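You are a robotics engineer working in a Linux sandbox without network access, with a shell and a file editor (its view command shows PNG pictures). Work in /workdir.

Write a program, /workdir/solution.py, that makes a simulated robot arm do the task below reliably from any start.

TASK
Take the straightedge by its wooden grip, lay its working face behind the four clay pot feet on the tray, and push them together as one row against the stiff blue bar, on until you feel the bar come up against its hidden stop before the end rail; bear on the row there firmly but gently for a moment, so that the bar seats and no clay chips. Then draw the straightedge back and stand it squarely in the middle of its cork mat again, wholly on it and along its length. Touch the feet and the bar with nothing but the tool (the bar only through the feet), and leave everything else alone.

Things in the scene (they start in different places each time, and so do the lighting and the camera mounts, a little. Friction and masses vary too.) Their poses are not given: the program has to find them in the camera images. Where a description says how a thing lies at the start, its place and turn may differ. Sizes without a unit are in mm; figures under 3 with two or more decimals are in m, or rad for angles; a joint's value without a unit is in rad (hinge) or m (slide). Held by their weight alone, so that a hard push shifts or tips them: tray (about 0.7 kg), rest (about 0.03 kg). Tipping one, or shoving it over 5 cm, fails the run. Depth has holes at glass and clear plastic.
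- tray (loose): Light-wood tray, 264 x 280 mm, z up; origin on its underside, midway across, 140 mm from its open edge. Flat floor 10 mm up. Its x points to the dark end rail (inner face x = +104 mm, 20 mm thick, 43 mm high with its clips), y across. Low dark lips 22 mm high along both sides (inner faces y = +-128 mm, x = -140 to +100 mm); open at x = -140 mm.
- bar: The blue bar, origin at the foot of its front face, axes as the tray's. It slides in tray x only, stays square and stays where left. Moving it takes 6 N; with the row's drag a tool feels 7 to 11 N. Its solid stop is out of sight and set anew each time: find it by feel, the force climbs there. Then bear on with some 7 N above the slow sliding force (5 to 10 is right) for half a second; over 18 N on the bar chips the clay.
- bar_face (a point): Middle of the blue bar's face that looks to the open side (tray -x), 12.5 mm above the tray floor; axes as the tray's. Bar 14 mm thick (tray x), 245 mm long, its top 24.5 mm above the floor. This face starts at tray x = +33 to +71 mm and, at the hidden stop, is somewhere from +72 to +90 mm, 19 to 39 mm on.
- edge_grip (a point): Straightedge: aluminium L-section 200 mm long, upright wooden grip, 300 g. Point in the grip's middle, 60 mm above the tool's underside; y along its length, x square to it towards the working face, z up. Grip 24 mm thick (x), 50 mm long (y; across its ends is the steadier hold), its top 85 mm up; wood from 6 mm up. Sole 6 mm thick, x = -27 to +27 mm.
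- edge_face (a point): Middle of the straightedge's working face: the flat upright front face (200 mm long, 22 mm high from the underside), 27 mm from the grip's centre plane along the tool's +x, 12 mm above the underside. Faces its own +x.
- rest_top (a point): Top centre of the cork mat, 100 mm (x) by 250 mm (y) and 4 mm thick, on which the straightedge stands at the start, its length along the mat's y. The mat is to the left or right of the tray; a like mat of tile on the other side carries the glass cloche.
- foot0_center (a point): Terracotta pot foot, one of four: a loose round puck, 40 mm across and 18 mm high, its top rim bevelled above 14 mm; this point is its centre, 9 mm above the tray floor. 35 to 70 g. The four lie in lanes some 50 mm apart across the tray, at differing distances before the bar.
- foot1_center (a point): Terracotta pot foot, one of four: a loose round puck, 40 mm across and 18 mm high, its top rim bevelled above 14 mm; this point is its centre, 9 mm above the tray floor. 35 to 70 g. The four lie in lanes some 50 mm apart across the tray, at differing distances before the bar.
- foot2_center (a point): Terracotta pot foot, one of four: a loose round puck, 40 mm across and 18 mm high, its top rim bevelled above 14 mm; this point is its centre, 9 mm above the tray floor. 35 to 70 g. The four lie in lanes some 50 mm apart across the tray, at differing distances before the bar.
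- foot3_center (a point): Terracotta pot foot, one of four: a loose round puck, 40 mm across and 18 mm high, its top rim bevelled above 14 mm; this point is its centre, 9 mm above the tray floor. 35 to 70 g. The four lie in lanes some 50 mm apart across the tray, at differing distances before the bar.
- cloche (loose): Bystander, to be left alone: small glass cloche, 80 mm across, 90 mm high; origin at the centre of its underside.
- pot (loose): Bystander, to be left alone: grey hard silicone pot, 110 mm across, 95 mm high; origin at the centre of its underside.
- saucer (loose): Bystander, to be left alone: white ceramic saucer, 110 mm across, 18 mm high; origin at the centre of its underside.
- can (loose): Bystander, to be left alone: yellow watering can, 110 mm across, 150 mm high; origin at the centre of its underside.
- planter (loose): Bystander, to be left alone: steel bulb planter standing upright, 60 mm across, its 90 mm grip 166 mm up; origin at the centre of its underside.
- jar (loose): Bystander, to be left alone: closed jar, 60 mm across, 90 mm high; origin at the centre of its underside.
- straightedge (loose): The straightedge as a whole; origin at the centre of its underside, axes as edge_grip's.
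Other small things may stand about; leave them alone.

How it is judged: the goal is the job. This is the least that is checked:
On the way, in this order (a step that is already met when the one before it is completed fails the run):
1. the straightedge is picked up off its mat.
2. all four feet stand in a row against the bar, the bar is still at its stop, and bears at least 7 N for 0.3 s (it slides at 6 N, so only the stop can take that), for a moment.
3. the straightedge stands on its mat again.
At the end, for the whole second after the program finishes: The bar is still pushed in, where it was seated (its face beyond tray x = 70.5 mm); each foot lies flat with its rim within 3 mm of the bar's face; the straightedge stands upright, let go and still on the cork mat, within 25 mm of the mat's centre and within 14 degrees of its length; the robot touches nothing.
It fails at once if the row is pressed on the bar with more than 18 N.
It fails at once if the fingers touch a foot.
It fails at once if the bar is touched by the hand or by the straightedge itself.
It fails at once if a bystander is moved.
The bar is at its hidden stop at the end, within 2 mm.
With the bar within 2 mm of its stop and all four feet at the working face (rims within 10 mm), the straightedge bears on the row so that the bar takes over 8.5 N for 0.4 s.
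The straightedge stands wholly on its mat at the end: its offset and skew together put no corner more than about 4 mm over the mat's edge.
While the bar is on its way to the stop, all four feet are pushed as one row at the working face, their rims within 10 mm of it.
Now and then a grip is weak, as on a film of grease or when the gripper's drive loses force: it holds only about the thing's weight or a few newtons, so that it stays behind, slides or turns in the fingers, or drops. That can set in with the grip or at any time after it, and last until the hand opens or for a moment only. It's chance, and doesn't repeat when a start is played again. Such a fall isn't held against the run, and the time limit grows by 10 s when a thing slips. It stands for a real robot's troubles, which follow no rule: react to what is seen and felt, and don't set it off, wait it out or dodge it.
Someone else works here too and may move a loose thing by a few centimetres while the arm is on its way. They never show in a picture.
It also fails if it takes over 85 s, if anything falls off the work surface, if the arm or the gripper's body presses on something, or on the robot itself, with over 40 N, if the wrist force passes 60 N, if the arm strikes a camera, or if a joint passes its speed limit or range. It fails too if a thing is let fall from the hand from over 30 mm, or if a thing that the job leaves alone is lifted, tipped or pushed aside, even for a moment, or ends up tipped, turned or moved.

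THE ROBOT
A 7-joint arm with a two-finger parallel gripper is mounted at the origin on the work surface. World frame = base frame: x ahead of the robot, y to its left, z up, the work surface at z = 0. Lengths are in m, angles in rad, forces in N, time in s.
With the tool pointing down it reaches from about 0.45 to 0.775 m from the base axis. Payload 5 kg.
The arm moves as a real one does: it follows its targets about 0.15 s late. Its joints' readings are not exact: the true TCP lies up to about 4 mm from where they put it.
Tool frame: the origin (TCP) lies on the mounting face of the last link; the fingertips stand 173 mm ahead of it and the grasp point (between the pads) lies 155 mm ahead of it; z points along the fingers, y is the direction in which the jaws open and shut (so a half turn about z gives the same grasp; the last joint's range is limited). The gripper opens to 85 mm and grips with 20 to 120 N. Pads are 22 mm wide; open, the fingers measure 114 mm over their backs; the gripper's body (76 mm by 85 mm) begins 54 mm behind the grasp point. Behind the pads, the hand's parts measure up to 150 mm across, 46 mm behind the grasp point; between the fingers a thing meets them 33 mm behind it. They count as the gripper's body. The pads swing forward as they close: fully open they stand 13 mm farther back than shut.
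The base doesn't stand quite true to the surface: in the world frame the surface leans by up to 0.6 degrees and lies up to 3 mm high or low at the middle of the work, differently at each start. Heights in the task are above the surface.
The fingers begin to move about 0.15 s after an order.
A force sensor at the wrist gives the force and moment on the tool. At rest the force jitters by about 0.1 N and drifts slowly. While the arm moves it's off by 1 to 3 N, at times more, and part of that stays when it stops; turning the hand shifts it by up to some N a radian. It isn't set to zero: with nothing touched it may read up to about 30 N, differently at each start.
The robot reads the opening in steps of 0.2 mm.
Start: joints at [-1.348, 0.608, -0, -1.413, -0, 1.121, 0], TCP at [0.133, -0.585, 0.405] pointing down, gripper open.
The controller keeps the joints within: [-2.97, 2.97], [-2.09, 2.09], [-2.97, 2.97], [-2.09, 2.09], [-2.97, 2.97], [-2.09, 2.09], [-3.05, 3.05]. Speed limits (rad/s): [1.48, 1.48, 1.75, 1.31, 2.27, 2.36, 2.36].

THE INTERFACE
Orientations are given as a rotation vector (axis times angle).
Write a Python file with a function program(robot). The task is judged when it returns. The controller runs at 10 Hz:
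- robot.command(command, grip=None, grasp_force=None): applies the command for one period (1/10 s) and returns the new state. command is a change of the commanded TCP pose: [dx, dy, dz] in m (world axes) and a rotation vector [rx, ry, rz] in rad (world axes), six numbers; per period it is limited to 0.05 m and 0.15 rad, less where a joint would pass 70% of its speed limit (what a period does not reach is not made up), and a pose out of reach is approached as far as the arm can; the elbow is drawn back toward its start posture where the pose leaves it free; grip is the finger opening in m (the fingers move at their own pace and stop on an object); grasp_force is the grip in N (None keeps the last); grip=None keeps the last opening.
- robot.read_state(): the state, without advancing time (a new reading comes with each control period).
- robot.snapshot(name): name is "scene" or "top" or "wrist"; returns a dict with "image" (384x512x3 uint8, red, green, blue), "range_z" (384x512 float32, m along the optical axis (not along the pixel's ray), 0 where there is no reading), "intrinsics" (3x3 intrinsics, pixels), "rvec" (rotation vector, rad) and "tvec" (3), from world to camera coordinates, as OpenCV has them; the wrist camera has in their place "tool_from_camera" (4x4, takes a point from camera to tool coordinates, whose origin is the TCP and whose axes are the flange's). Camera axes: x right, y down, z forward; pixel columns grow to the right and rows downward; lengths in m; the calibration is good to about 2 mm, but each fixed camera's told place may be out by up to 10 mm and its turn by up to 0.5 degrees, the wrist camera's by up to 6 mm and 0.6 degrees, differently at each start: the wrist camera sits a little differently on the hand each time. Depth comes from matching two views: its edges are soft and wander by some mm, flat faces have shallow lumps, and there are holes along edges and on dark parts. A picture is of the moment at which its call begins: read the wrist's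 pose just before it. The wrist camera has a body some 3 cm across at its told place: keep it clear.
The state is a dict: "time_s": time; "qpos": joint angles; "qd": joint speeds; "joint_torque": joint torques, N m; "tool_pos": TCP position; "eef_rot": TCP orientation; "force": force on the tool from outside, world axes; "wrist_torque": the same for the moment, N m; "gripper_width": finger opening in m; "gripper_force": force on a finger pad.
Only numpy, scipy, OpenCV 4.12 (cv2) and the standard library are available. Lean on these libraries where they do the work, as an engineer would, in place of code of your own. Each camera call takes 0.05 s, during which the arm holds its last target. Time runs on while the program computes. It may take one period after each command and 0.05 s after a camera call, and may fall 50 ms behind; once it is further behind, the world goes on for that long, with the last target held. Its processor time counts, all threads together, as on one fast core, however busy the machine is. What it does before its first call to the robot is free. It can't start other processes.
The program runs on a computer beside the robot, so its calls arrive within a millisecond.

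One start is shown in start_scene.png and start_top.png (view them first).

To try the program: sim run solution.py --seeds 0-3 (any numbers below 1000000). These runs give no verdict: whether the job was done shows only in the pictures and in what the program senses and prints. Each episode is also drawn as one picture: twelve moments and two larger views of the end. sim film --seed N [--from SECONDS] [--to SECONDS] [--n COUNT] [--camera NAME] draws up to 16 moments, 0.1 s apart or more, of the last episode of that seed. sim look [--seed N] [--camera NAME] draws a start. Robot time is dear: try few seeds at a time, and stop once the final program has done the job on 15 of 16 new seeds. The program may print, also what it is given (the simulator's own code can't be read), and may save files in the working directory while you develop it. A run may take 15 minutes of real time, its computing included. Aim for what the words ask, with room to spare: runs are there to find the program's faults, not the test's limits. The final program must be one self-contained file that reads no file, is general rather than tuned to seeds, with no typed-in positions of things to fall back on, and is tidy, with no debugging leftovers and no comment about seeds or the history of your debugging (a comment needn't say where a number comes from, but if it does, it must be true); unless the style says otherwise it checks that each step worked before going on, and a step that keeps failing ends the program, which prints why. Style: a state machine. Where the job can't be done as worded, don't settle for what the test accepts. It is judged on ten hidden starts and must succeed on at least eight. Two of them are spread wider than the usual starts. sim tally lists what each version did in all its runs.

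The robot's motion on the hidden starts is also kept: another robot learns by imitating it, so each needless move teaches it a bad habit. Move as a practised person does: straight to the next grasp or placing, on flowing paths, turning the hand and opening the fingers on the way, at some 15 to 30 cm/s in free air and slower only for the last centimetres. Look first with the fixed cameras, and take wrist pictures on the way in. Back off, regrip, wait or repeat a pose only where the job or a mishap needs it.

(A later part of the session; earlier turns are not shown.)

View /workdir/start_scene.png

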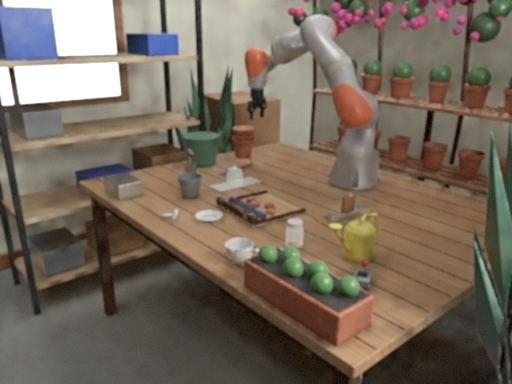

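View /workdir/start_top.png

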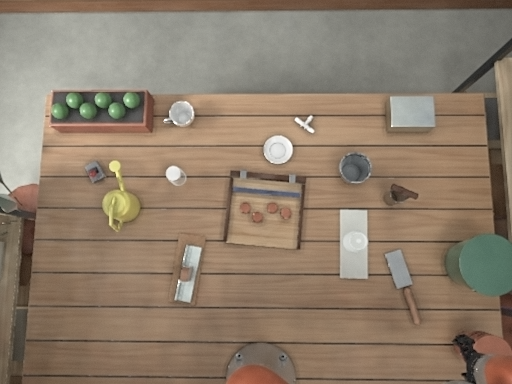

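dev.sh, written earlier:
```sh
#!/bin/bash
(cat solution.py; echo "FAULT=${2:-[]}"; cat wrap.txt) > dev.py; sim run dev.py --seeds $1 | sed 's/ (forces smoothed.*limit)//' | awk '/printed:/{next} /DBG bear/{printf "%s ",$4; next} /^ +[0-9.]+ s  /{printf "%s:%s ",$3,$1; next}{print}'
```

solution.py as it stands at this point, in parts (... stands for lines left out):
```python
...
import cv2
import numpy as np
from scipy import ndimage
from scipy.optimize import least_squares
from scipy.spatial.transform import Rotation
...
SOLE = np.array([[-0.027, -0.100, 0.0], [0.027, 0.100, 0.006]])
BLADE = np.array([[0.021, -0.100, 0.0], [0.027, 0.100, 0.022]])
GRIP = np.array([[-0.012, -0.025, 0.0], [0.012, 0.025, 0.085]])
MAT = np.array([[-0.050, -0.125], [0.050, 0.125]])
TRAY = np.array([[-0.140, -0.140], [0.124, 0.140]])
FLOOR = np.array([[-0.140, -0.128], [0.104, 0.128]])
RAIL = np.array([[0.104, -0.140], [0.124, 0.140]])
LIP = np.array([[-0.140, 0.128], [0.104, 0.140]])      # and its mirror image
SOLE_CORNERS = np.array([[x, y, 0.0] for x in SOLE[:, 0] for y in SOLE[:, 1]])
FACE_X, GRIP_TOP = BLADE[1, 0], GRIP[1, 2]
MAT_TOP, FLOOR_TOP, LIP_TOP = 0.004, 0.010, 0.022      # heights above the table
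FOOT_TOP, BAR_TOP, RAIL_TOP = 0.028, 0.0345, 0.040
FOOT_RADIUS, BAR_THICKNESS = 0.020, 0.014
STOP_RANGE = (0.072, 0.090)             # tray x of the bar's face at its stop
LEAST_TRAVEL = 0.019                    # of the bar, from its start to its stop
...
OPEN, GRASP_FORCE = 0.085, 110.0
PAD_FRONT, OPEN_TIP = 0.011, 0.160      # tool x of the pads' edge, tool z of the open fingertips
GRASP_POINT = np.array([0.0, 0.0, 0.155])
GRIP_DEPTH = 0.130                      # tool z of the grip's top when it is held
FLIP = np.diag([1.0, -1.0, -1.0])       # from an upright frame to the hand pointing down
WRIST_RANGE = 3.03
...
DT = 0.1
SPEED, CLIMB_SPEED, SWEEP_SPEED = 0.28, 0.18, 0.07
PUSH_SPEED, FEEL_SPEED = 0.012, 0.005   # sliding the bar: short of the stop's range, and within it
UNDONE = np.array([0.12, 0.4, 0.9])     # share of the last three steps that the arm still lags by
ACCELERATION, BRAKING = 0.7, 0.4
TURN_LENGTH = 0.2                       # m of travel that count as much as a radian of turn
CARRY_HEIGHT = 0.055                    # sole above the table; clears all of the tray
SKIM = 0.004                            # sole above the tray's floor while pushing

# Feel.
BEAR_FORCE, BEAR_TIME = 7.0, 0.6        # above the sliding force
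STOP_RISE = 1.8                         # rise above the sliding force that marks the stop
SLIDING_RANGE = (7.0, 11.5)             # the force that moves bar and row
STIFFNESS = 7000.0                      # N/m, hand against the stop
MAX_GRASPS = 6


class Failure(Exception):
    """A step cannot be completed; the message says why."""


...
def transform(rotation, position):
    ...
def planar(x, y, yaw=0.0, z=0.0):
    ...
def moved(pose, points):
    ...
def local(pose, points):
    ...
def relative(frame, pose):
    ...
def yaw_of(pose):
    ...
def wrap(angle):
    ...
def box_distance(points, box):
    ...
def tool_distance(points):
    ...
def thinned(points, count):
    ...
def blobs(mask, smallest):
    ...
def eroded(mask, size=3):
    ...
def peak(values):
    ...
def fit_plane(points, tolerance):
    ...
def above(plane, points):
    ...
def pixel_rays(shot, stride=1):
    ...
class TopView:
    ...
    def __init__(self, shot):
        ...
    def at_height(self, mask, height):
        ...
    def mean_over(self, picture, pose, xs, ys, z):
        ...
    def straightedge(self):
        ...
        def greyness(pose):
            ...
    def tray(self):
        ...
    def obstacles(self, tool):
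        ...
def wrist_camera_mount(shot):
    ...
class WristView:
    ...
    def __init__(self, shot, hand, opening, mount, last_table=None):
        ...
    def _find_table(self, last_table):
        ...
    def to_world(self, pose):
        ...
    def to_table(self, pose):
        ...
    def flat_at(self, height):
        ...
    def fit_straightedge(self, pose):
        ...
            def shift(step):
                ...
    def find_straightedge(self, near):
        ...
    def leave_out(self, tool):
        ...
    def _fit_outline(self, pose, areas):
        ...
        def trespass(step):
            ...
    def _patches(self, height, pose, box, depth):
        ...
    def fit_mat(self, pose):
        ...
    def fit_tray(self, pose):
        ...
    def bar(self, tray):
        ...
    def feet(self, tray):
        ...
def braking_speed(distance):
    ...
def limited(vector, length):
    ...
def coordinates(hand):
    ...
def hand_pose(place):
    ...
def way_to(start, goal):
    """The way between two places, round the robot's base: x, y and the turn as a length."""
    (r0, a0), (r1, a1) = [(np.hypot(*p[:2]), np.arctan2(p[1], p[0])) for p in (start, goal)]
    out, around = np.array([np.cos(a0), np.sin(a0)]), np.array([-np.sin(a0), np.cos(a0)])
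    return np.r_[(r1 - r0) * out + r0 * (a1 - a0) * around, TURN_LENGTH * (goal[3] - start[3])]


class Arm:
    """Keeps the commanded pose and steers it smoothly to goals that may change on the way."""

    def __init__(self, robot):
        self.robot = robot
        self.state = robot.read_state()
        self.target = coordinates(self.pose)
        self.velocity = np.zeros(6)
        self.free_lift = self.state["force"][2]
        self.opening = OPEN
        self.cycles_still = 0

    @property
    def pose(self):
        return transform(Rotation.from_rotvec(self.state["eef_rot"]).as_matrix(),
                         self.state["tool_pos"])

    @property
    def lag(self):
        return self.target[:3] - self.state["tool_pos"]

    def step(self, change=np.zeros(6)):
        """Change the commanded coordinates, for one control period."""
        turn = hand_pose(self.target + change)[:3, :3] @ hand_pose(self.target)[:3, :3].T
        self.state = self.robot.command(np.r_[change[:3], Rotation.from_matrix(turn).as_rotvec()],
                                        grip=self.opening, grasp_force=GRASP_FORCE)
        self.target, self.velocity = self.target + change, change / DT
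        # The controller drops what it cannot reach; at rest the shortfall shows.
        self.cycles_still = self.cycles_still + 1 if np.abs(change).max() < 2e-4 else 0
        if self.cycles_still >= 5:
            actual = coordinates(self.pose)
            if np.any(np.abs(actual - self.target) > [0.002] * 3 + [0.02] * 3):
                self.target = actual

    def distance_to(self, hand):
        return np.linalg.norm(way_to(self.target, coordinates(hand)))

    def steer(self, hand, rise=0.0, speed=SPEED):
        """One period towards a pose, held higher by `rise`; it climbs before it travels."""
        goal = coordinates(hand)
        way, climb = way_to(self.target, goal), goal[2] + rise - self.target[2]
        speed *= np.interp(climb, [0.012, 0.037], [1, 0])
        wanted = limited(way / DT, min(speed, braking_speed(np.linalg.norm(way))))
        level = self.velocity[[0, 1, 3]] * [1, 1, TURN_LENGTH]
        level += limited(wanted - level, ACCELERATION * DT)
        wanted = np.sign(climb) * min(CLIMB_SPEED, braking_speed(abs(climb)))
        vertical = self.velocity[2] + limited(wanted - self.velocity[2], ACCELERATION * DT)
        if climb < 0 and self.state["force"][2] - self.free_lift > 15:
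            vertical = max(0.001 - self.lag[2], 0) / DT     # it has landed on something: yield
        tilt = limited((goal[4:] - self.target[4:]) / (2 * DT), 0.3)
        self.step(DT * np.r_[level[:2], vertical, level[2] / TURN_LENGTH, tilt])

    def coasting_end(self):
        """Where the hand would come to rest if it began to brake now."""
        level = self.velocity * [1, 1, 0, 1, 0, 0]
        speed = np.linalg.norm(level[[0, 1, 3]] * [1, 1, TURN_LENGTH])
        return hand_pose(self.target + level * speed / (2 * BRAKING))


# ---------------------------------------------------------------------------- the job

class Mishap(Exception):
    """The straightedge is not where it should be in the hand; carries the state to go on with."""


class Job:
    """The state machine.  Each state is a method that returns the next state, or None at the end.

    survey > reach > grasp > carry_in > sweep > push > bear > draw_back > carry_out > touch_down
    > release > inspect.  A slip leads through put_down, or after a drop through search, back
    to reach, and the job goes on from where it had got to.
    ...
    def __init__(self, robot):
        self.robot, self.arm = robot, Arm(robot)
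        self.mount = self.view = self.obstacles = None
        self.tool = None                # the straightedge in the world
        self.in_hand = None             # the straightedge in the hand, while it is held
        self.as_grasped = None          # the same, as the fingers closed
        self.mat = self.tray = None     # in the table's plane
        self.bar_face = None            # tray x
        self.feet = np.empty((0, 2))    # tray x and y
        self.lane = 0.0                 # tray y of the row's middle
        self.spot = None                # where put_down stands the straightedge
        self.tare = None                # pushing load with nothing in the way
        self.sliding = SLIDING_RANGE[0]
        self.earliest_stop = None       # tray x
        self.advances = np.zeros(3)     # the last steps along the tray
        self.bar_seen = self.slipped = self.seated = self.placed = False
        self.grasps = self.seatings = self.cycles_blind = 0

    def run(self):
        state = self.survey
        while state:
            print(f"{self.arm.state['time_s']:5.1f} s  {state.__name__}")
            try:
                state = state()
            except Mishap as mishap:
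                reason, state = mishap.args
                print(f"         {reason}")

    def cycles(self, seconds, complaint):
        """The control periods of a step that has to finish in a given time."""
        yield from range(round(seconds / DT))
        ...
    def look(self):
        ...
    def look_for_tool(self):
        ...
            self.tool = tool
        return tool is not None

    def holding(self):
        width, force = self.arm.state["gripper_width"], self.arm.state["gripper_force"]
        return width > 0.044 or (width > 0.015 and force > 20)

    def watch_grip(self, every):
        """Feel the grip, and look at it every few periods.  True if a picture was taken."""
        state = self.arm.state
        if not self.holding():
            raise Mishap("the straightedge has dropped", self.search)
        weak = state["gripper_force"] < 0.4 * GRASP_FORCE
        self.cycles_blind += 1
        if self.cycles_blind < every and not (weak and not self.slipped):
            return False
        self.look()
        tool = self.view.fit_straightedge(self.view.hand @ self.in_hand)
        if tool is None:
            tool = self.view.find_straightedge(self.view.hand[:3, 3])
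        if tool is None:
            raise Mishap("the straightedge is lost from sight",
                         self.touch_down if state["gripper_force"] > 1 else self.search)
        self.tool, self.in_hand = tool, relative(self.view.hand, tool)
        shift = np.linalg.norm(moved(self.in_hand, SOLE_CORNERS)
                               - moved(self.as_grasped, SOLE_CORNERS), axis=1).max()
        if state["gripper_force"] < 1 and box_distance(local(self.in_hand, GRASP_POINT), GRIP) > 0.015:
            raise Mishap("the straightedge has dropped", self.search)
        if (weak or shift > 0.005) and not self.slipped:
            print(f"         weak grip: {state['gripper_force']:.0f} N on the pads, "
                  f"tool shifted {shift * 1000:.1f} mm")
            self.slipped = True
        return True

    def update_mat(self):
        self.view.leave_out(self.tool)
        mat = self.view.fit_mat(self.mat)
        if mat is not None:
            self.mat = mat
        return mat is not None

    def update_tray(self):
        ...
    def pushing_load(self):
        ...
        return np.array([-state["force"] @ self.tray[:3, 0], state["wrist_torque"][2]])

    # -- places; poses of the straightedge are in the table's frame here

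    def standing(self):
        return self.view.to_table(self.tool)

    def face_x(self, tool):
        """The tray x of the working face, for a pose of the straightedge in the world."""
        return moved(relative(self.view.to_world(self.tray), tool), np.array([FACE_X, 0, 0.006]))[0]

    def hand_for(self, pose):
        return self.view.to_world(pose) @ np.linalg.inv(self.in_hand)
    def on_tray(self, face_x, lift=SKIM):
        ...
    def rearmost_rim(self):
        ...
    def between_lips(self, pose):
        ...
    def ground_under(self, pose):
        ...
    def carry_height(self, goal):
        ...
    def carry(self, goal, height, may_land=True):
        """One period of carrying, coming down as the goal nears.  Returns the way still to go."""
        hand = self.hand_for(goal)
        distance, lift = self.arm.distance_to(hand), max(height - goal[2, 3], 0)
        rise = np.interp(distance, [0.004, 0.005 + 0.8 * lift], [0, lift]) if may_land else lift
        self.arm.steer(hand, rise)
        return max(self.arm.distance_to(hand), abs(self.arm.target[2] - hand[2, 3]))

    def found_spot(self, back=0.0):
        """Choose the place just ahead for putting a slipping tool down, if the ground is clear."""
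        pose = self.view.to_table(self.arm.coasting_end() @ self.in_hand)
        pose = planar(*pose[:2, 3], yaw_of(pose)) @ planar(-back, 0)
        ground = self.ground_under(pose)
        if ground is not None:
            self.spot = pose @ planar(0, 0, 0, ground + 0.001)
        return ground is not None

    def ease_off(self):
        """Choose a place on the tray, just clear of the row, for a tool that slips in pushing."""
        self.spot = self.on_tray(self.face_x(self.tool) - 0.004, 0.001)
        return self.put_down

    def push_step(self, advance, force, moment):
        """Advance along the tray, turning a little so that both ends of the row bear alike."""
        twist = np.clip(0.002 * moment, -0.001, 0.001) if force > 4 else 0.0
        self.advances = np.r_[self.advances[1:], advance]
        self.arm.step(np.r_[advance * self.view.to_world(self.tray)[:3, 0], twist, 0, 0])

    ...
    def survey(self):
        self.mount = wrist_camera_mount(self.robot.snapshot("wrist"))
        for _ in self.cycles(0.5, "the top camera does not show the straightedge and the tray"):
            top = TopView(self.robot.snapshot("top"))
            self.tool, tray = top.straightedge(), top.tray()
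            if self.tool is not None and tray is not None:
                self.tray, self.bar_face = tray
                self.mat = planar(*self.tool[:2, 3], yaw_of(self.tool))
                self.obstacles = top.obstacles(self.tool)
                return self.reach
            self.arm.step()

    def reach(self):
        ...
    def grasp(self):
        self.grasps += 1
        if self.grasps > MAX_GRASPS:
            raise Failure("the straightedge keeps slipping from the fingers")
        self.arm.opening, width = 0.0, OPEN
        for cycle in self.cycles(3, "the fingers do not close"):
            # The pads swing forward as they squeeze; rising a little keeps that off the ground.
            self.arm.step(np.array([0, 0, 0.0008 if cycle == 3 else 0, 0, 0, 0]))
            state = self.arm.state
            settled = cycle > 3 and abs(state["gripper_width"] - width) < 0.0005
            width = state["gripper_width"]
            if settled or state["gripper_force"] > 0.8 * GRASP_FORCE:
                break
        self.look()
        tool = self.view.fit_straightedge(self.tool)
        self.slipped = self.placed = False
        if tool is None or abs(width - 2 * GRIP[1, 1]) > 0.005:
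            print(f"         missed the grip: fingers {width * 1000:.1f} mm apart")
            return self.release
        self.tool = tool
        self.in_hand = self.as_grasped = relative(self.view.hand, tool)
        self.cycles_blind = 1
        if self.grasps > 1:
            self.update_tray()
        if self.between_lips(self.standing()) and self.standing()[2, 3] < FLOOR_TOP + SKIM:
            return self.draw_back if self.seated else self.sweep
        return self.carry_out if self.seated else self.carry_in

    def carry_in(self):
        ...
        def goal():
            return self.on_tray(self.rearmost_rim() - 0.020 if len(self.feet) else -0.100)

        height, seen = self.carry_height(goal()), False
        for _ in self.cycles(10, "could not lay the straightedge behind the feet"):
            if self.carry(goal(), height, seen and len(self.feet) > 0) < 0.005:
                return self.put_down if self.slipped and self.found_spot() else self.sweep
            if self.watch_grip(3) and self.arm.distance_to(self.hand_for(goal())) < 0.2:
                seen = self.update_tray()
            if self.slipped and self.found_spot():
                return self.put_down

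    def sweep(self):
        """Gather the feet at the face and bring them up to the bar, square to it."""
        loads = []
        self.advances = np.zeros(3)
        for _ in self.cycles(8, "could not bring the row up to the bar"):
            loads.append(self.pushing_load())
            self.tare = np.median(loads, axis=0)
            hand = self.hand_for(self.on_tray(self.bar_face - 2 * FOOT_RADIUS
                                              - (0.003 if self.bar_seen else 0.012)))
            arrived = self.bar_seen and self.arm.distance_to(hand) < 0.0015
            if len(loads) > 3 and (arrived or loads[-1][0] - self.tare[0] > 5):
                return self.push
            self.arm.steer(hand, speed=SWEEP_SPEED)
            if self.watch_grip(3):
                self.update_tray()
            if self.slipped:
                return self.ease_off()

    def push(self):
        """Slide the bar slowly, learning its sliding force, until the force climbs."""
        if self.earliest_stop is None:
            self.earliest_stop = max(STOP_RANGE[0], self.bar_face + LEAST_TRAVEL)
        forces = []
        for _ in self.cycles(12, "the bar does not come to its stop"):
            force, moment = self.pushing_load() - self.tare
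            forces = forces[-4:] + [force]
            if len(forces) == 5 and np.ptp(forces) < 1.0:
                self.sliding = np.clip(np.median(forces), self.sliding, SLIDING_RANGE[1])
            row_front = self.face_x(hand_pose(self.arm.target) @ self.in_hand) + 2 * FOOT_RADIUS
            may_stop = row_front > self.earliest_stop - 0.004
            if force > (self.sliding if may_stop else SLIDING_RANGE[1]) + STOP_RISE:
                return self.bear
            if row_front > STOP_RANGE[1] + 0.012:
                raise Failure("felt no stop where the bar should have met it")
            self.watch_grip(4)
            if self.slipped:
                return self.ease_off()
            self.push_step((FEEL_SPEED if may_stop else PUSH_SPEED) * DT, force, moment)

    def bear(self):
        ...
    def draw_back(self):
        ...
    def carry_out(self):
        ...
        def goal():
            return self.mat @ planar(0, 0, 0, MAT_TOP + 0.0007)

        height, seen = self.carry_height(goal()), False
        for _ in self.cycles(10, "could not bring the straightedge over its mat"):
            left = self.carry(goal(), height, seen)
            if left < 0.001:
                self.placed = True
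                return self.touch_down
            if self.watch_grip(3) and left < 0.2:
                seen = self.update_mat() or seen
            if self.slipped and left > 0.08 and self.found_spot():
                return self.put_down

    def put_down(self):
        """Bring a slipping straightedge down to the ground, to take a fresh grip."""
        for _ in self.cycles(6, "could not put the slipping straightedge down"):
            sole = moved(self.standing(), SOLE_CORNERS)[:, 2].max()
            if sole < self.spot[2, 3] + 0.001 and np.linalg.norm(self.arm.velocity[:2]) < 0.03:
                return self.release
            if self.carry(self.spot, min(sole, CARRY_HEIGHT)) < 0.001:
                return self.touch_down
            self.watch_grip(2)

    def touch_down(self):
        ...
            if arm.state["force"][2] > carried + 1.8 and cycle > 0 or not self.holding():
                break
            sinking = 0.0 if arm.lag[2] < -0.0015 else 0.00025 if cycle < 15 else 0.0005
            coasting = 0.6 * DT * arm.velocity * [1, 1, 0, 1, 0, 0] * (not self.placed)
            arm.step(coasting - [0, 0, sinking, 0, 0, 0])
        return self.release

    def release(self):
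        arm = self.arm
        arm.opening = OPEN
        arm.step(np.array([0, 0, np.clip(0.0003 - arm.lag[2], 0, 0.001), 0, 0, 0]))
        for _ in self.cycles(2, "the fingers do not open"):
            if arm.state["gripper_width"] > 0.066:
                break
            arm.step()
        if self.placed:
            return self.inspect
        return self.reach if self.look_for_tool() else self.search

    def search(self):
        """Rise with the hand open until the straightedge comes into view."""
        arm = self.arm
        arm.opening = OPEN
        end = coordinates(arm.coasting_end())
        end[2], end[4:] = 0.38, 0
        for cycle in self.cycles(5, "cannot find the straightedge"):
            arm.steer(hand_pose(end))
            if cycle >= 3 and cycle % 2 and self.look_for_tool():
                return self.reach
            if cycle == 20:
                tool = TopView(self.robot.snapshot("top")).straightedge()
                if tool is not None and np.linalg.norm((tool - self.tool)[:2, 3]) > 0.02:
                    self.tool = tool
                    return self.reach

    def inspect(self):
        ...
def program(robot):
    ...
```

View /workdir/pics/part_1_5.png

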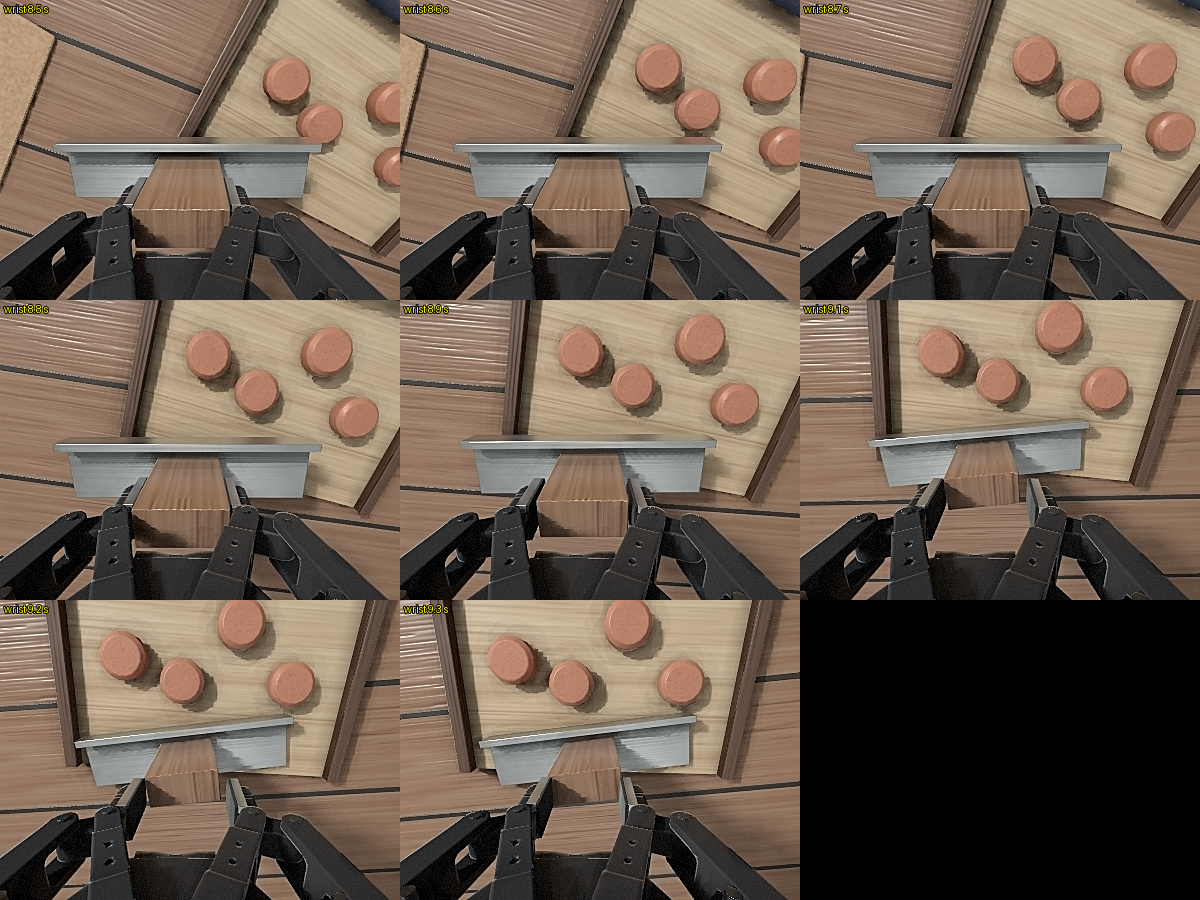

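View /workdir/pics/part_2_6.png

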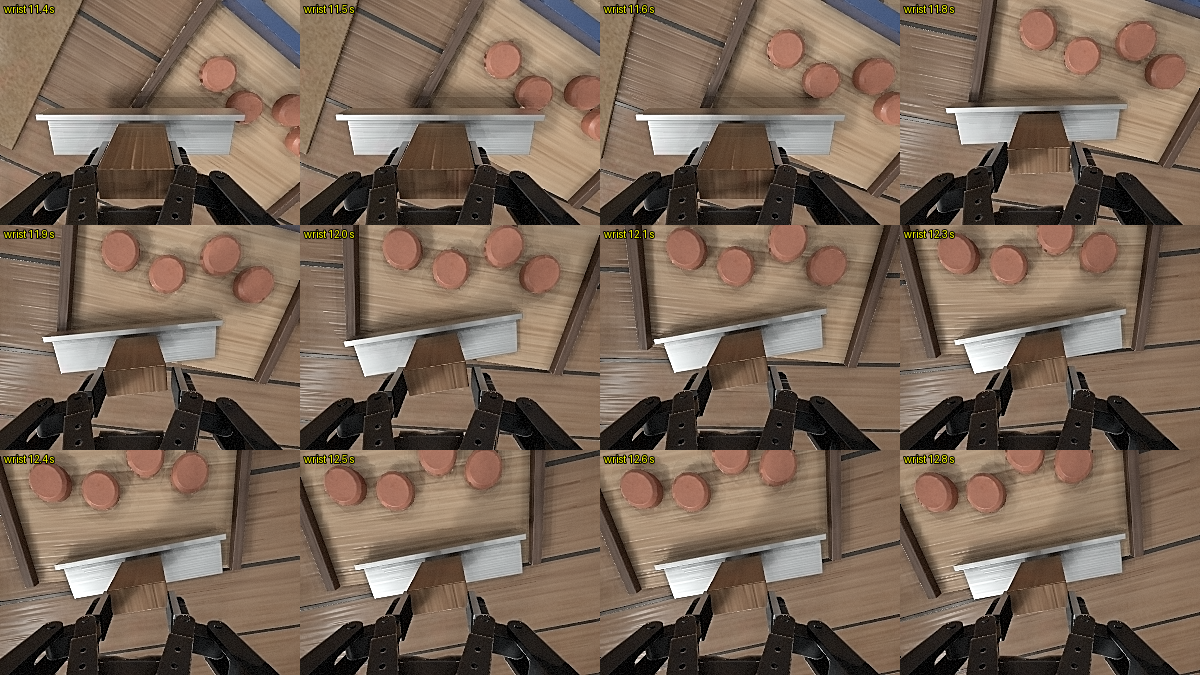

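```bash
cd /workdir; python3 - <<'E'
s=open('solution.py').read()
def rep(a,b):
    global s
    assert s.count(a)==1,(a,s.count(a)); s=s.replace(a,b)
def cut(a,b,new):
    global s
    i=s.index(a);j=s.index(b,i);s=s[:i]+new+s[j:]
cut('        if climb < 0 and self.state','        tilt = limited','''        vertical = max(vertical, self.yielding_speed())
''')
cut('    def coasting_end','# ---------------------------------------------------------------------------- the job','''    def yielding_speed(self):
        """The least upward speed: enough to relieve the hand if it has come down on something."""
        return max(0.002 - self.lag[2], 0) / DT if self.support > 12 else -np.inf

    def brake(self):
        """One period of stopping as quickly as is reasonable."""
        level = self.velocity * [1, 1, 0, 1, 0, 0]
        speed = np.linalg.norm(level[[0, 1, 3]] * [1, 1, TURN_LENGTH])
        level *= max(0.0, 1 - 2.5 * ACCELERATION * DT / max(speed, 1e-6))
        level[2] = max(0.0, self.yielding_speed())
        self.step(level * DT)


''')
rep('''    def step(self, change''','''    @property
    def support(self):
        """The upward force on the hand; about -3 N while it carries the straightedge."""
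        return self.state["force"][2] - self.free_lift

    def step(self, change''')
rep('''    > release > inspect.  A slip leads through put_down, or after a drop through search, back
    to reach, and the job goes on from where it had got to.''','''    > release > inspect.  A slip leads through steady and put_down, or after a drop through
    search, back to reach, and the job goes on from where it had got to.''')
rep('''        self.as_grasped = None          # the same, as the fingers closed''','''        self.last_firm = None           # the same, when it was last known to sit firmly''')
rep('''        self.spot = None                # where put_down stands the straightedge
''','')
rep("self.grasps = self.seatings = self.cycles_blind = 0","self.grasps = self.mishaps = self.seatings = self.cycles_blind = 0")
rep('''                print(f"         {reason}")
''','''                print(f"         {reason}")
                self.mishaps += 1
                if self.mishaps > MAX_MISHAPS:
                    raise Failure("the straightedge keeps slipping in the fingers") from None
''')
rep("MAX_GRASPS = 6","MAX_GRASPS, MAX_MISHAPS = 6, 12")
rep('raise Failure("the straightedge keeps slipping from the fingers")','raise Failure("could not get a lasting grip on the straightedge")')
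cut('    def watch_grip','    def update_mat','''    def look_in_hand(self):
        """Measure how the straightedge sits in the hand; returns how far it has shifted."""
        if not self.holding():
            raise Mishap("the straightedge has dropped", self.search)
        pinched = self.arm.state["gripper_force"] > 1
        self.look()
        tool = self.view.fit_straightedge(self.view.hand @ self.in_hand)
        if tool is None:
            tool = self.view.find_straightedge(self.view.hand[:3, 3])
        if tool is None:
            raise Mishap("the straightedge is lost from sight",
                         self.touch_down if pinched and self.arm.support < -1 else self.search)
        self.tool, self.in_hand = tool, relative(self.view.hand, tool)
        if not pinched and box_distance(local(self.in_hand, GRASP_POINT), GRIP) > 0.015:
            raise Mishap("the straightedge has dropped", self.search)
        return np.linalg.norm(moved(self.in_hand, SOLE_CORNERS)
                              - moved(self.last_firm, SOLE_CORNERS), axis=1).max()

    def watch_grip(self, every, aloft=False):
        """Feel the grip, and look at it every few periods.  True if a picture was taken."""
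        squeeze = self.arm.state["gripper_force"]
        weak = squeeze < 0.3 * GRASP_FORCE and not self.slipped
        light = aloft and self.arm.support > -1
        self.cycles_blind += 1
        if self.cycles_blind < every and self.holding() and not weak and not light:
            return False
        shift = self.look_in_hand()
        if weak or shift > (0.010 if self.slipped else 0.005):
            self.slipped = True
            raise Mishap(f"weak grip: {squeeze:.0f} N on the pads, "
                         f"the straightedge shifted {shift * 1000:.1f} mm", self.steady)
        return True

''')
cut('    def found_spot','    def push_step','')
rep('''    def face_x(''','''    def sole_height(self):
        return moved(self.standing(), SOLE_CORNERS)[:, 2].min()

    def face_x(''')
rep("self.in_hand = self.as_grasped =","self.in_hand = self.last_firm =")
rep('''                return self.put_down if self.slipped and self.found_spot() else self.sweep
            if self.watch_grip(3) and self.arm.distance_to(self.hand_for(goal())) < 0.2:
                seen = self.update_tray()
            if self.slipped and self.found_spot():
                return self.put_down
''','''                return self.steady if self.slipped else self.sweep
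            if self.watch_grip(3, True) and self.arm.distance_to(self.hand_for(goal())) < 0.2:
                seen = self.update_tray()
''')
s=s.replace('''            if self.slipped:
                return self.ease_off()
''','')
rep('''            self.watch_grip(3)
            if self.slipped and whole - left > 0.005 and self.found_spot():
                return self.put_down
''','''            self.watch_grip(3)
''')
rep('''            if self.watch_grip(3) and left < 0.2:
                seen = self.update_mat() or seen
            if self.slipped and left > 0.08 and self.found_spot():
                return self.put_down
''','''            if self.watch_grip(3, True) and left < 0.2:
                seen = self.update_mat() or seen
''')
cut('    def put_down','    def release','''    def steady(self):
        """Stop after a slip and see what has become of the straightedge."""
        for _ in range(3):
            self.arm.brake()
            if self.look_in_hand() > 0.015 and self.sole_height() < 0.025:
                return self.release
        self.last_firm = self.in_hand
        self.update_tray()
        pose = self.standing()
        nearly_home = self.seated and np.linalg.norm((pose - self.mat)[:2, 3]) < 0.06
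        if self.ground_under(pose) is None or nearly_home:
            return self.carry_out if self.seated else self.carry_in
        return self.put_down

    def put_down(self):
        """Lower a slipping straightedge where it is, just clear of the row, for a fresh grip."""
        arm, ground = self.arm, self.ground_under(self.standing())
        goal = hand_pose(arm.target)
        if ground == FLOOR_TOP and self.rearmost_rim() - self.face_x(self.tool) < 0.004:
            goal[:3, 3] -= 0.004 * self.tray[:3, 0]
        for _ in self.cycles(5, "could not put the slipping straightedge down"):
            clearance = self.sole_height() - ground
            landing = self.view.hand[2, 3] - max(clearance - 0.001, 0)
            goal[2, 3] = max(landing, arm.target[2] - 0.012)
            if arm.distance_to(goal) < 0.001:
                if clearance < 0.0005 or arm.support > 2:
                    return self.release
                if arm.target[2] < landing + 0.001:
                    return self.touch_down
            arm.steer(goal)
            self.look_in_hand()

    def touch_down(self):
        """Sink until the ground is felt to take the straightedge's weight."""
        arm = self.arm
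        for cycle in self.cycles(15, "felt no ground under the straightedge"):
            if (cycle > 0 and arm.support > -0.8) or not self.holding():
                return self.release
            if cycle == 0 or np.linalg.norm(arm.lag) > 0.002:
                arm.brake()
            else:
                arm.step(np.array([0, 0, -0.00025 if cycle < 15 else -0.0005, 0, 0, 0]))

''')
rep('''        arm.step(np.array([0, 0, np.clip(0.0003 - arm.lag[2], 0, 0.001), 0, 0, 0]))
''','''        if self.placed:
            arm.step(np.array([0, 0, np.clip(0.0003 - arm.lag[2], 0, 0.001), 0, 0, 0]))
''')
rep('''                break
            arm.step()
        if self.placed''','''                break
            arm.brake()
        if self.placed''')
rep('''        end = coordinates(arm.coasting_end())
        end[2], end[4:] = 0.38, 0
''','''        arm.brake()
        end = arm.target.copy()
        end[2], end[4:] = 0.38, 0
''')
open('solution.py','w').write(s)
E
grep -n "self.slipped\|self.spot" solution.py
./dev.sh 5-6 "[('carry_in',19,3,.056),('carry_out',8,3,.056)]";  ./dev.sh 1-2 "[('carry_in',10,3,.056),('bear',3,3,.052),('carry_out',4,3,.056)]"
```

```text
554:        self.bar_seen = self.slipped = self.seated = self.placed = False
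616:        weak = squeeze < 0.3 * GRASP_FORCE and not self.slipped
622:        if weak or shift > (0.010 if self.slipped else 0.005):
623:            self.slipped = True
775:        self.slipped = self.placed = False
796:                return self.steady if self.slipped else self.sweep
seed 5: ran (27.67 s, 0.07 s of it while the program computed)
  peaks: {'wrist_N': 15.44, 'joint_speed': 0.5}
survey:0.0 reach:0.0 grasp:6.0 carry_in:6.5     FAULT carry_in
             weak grip: 0 N on the pads, the straightedge shifted 5.5 mm
steady:8.9 release:9.1 reach:9.4 grasp:10.4 carry_in:11.0 sweep:11.9 push:13.7 bear:17.6 3.1 5.7 5.7 6.2 6.4 6.7 6.7 6.9              slid at 7.5 N, bore 14.4 N; bar at 77.4 mm, gaps [-0.6 -0.3 -0.3 -1. ] mm
draw_back:18.3 carry_out:18.8     FAULT carry_out
             weak grip: 0 N on the pads, the straightedge shifted 36.0 mm
steady:19.9 release:20.0 reach:20.4 grasp:21.8 carry_out:22.3 touch_down:24.4 release:25.2 inspect:25.6              0.5 mm off the mat's centre, skew 0.1 deg, corners 22.6 mm inside
    done
    data/run17187322 t=26.3
seed 6: ran (28.0 s, 0.05 s of it while the program computed)
  peaks: {'wrist_N': 15.71, 'joint_speed': 0.47}
survey:0.0 reach:0.0 grasp:5.8 carry_in:6.2     FAULT carry_in
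             weak grip: 0 N on the pads, the straightedge shifted 6.0 mm
steady:8.6              the straightedge has dropped
search:8.8 reach:9.3 grasp:10.8 sweep:11.3 push:12.8 bear:18.1 2.0 4.5 5.3 5.9 6.5 6.5 6.6 6.8 7.0              slid at 8.0 N, bore 15.0 N; bar at 74.8 mm, gaps [-0.3 -0.8 -0.8 -0.5] mm
draw_back:18.9 carry_out:19.4     FAULT carry_out
             weak grip: 0 N on the pads, the straightedge shifted 34.9 mm
steady:20.5 release:20.6 reach:21.0 grasp:22.2 carry_out:22.7 touch_down:24.7 release:25.6 inspect:25.9              0.5 mm off the mat's centre, skew -0.3 deg, corners 22.3 mm inside
    done
    data/run17194126 t=26.6
seed 5 drawn, picture: /workdir/pics/film_27_5.png
seed 6 drawn, picture: /workdir/pics/film_27_6.png
2 run
seed 1: ran (26.54 s, 0.74 s of it while the program computed)
  peaks: {'wrist_N': 11.46, 'joint_speed': 0.7}
survey:0.0 reach:0.0 grasp:4.2 carry_in:4.7     FAULT carry_in
             weak grip: 0 N on the pads, the straightedge shifted 6.2 mm
steady:6.0 release:6.1 reach:6.5 search:7.5 reach:10.2 search:12.7 reach:15.5 search:18.4     stopped: cannot find the straightedge
    data/run17256369 t=25.2
seed 2: ran (30.9 s)
  peaks: {'wrist_N': 14.91, 'joint_speed': 0.53}
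survey:0.0 reach:0.0 grasp:3.9 carry_in:4.3     FAULT carry_in
             weak grip: 0 N on the pads, the straightedge shifted 5.7 mm
steady:5.7 release:5.8 reach:6.2 grasp:8.1 carry_in:8.6 sweep:11.1 push:12.6 bear:16.1 3.9 6.1 6.2     FAULT bear
6.7 -7.9              weak grip: 0 N on the pads, the straightedge shifted 5.4 mm
steady:16.6 put_down:17.1 release:17.2 reach:17.6 grasp:18.1 carry_in:18.6 sweep:19.5 push:19.9 bear:21.2 3.0 5.4 5.8 6.1 6.8 6.9 6.7 6.7              slid at 7.3 N, bore 14.0 N; bar at 81.6 mm, gaps [-0.5  0.2 -0.4  0.1] mm
draw_back:21.9 carry_out:22.4     FAULT carry_out
             weak grip: 0 N on the pads, the straightedge shifted 5.8 mm
steady:23.0 release:23.1 reach:23.5 grasp:24.6 carry_out:25.1 touch_down:27.9 release:28.6 inspect:28.9              0.3 mm off the mat's centre, skew -0.0 deg, corners 22.7 mm inside
    done
    data/run17284482 t=29.6
seed 1 drawn, picture: /workdir/pics/film_29_1.png
seed 2 drawn, picture: /workdir/pics/film_29_2.png
2 run
```

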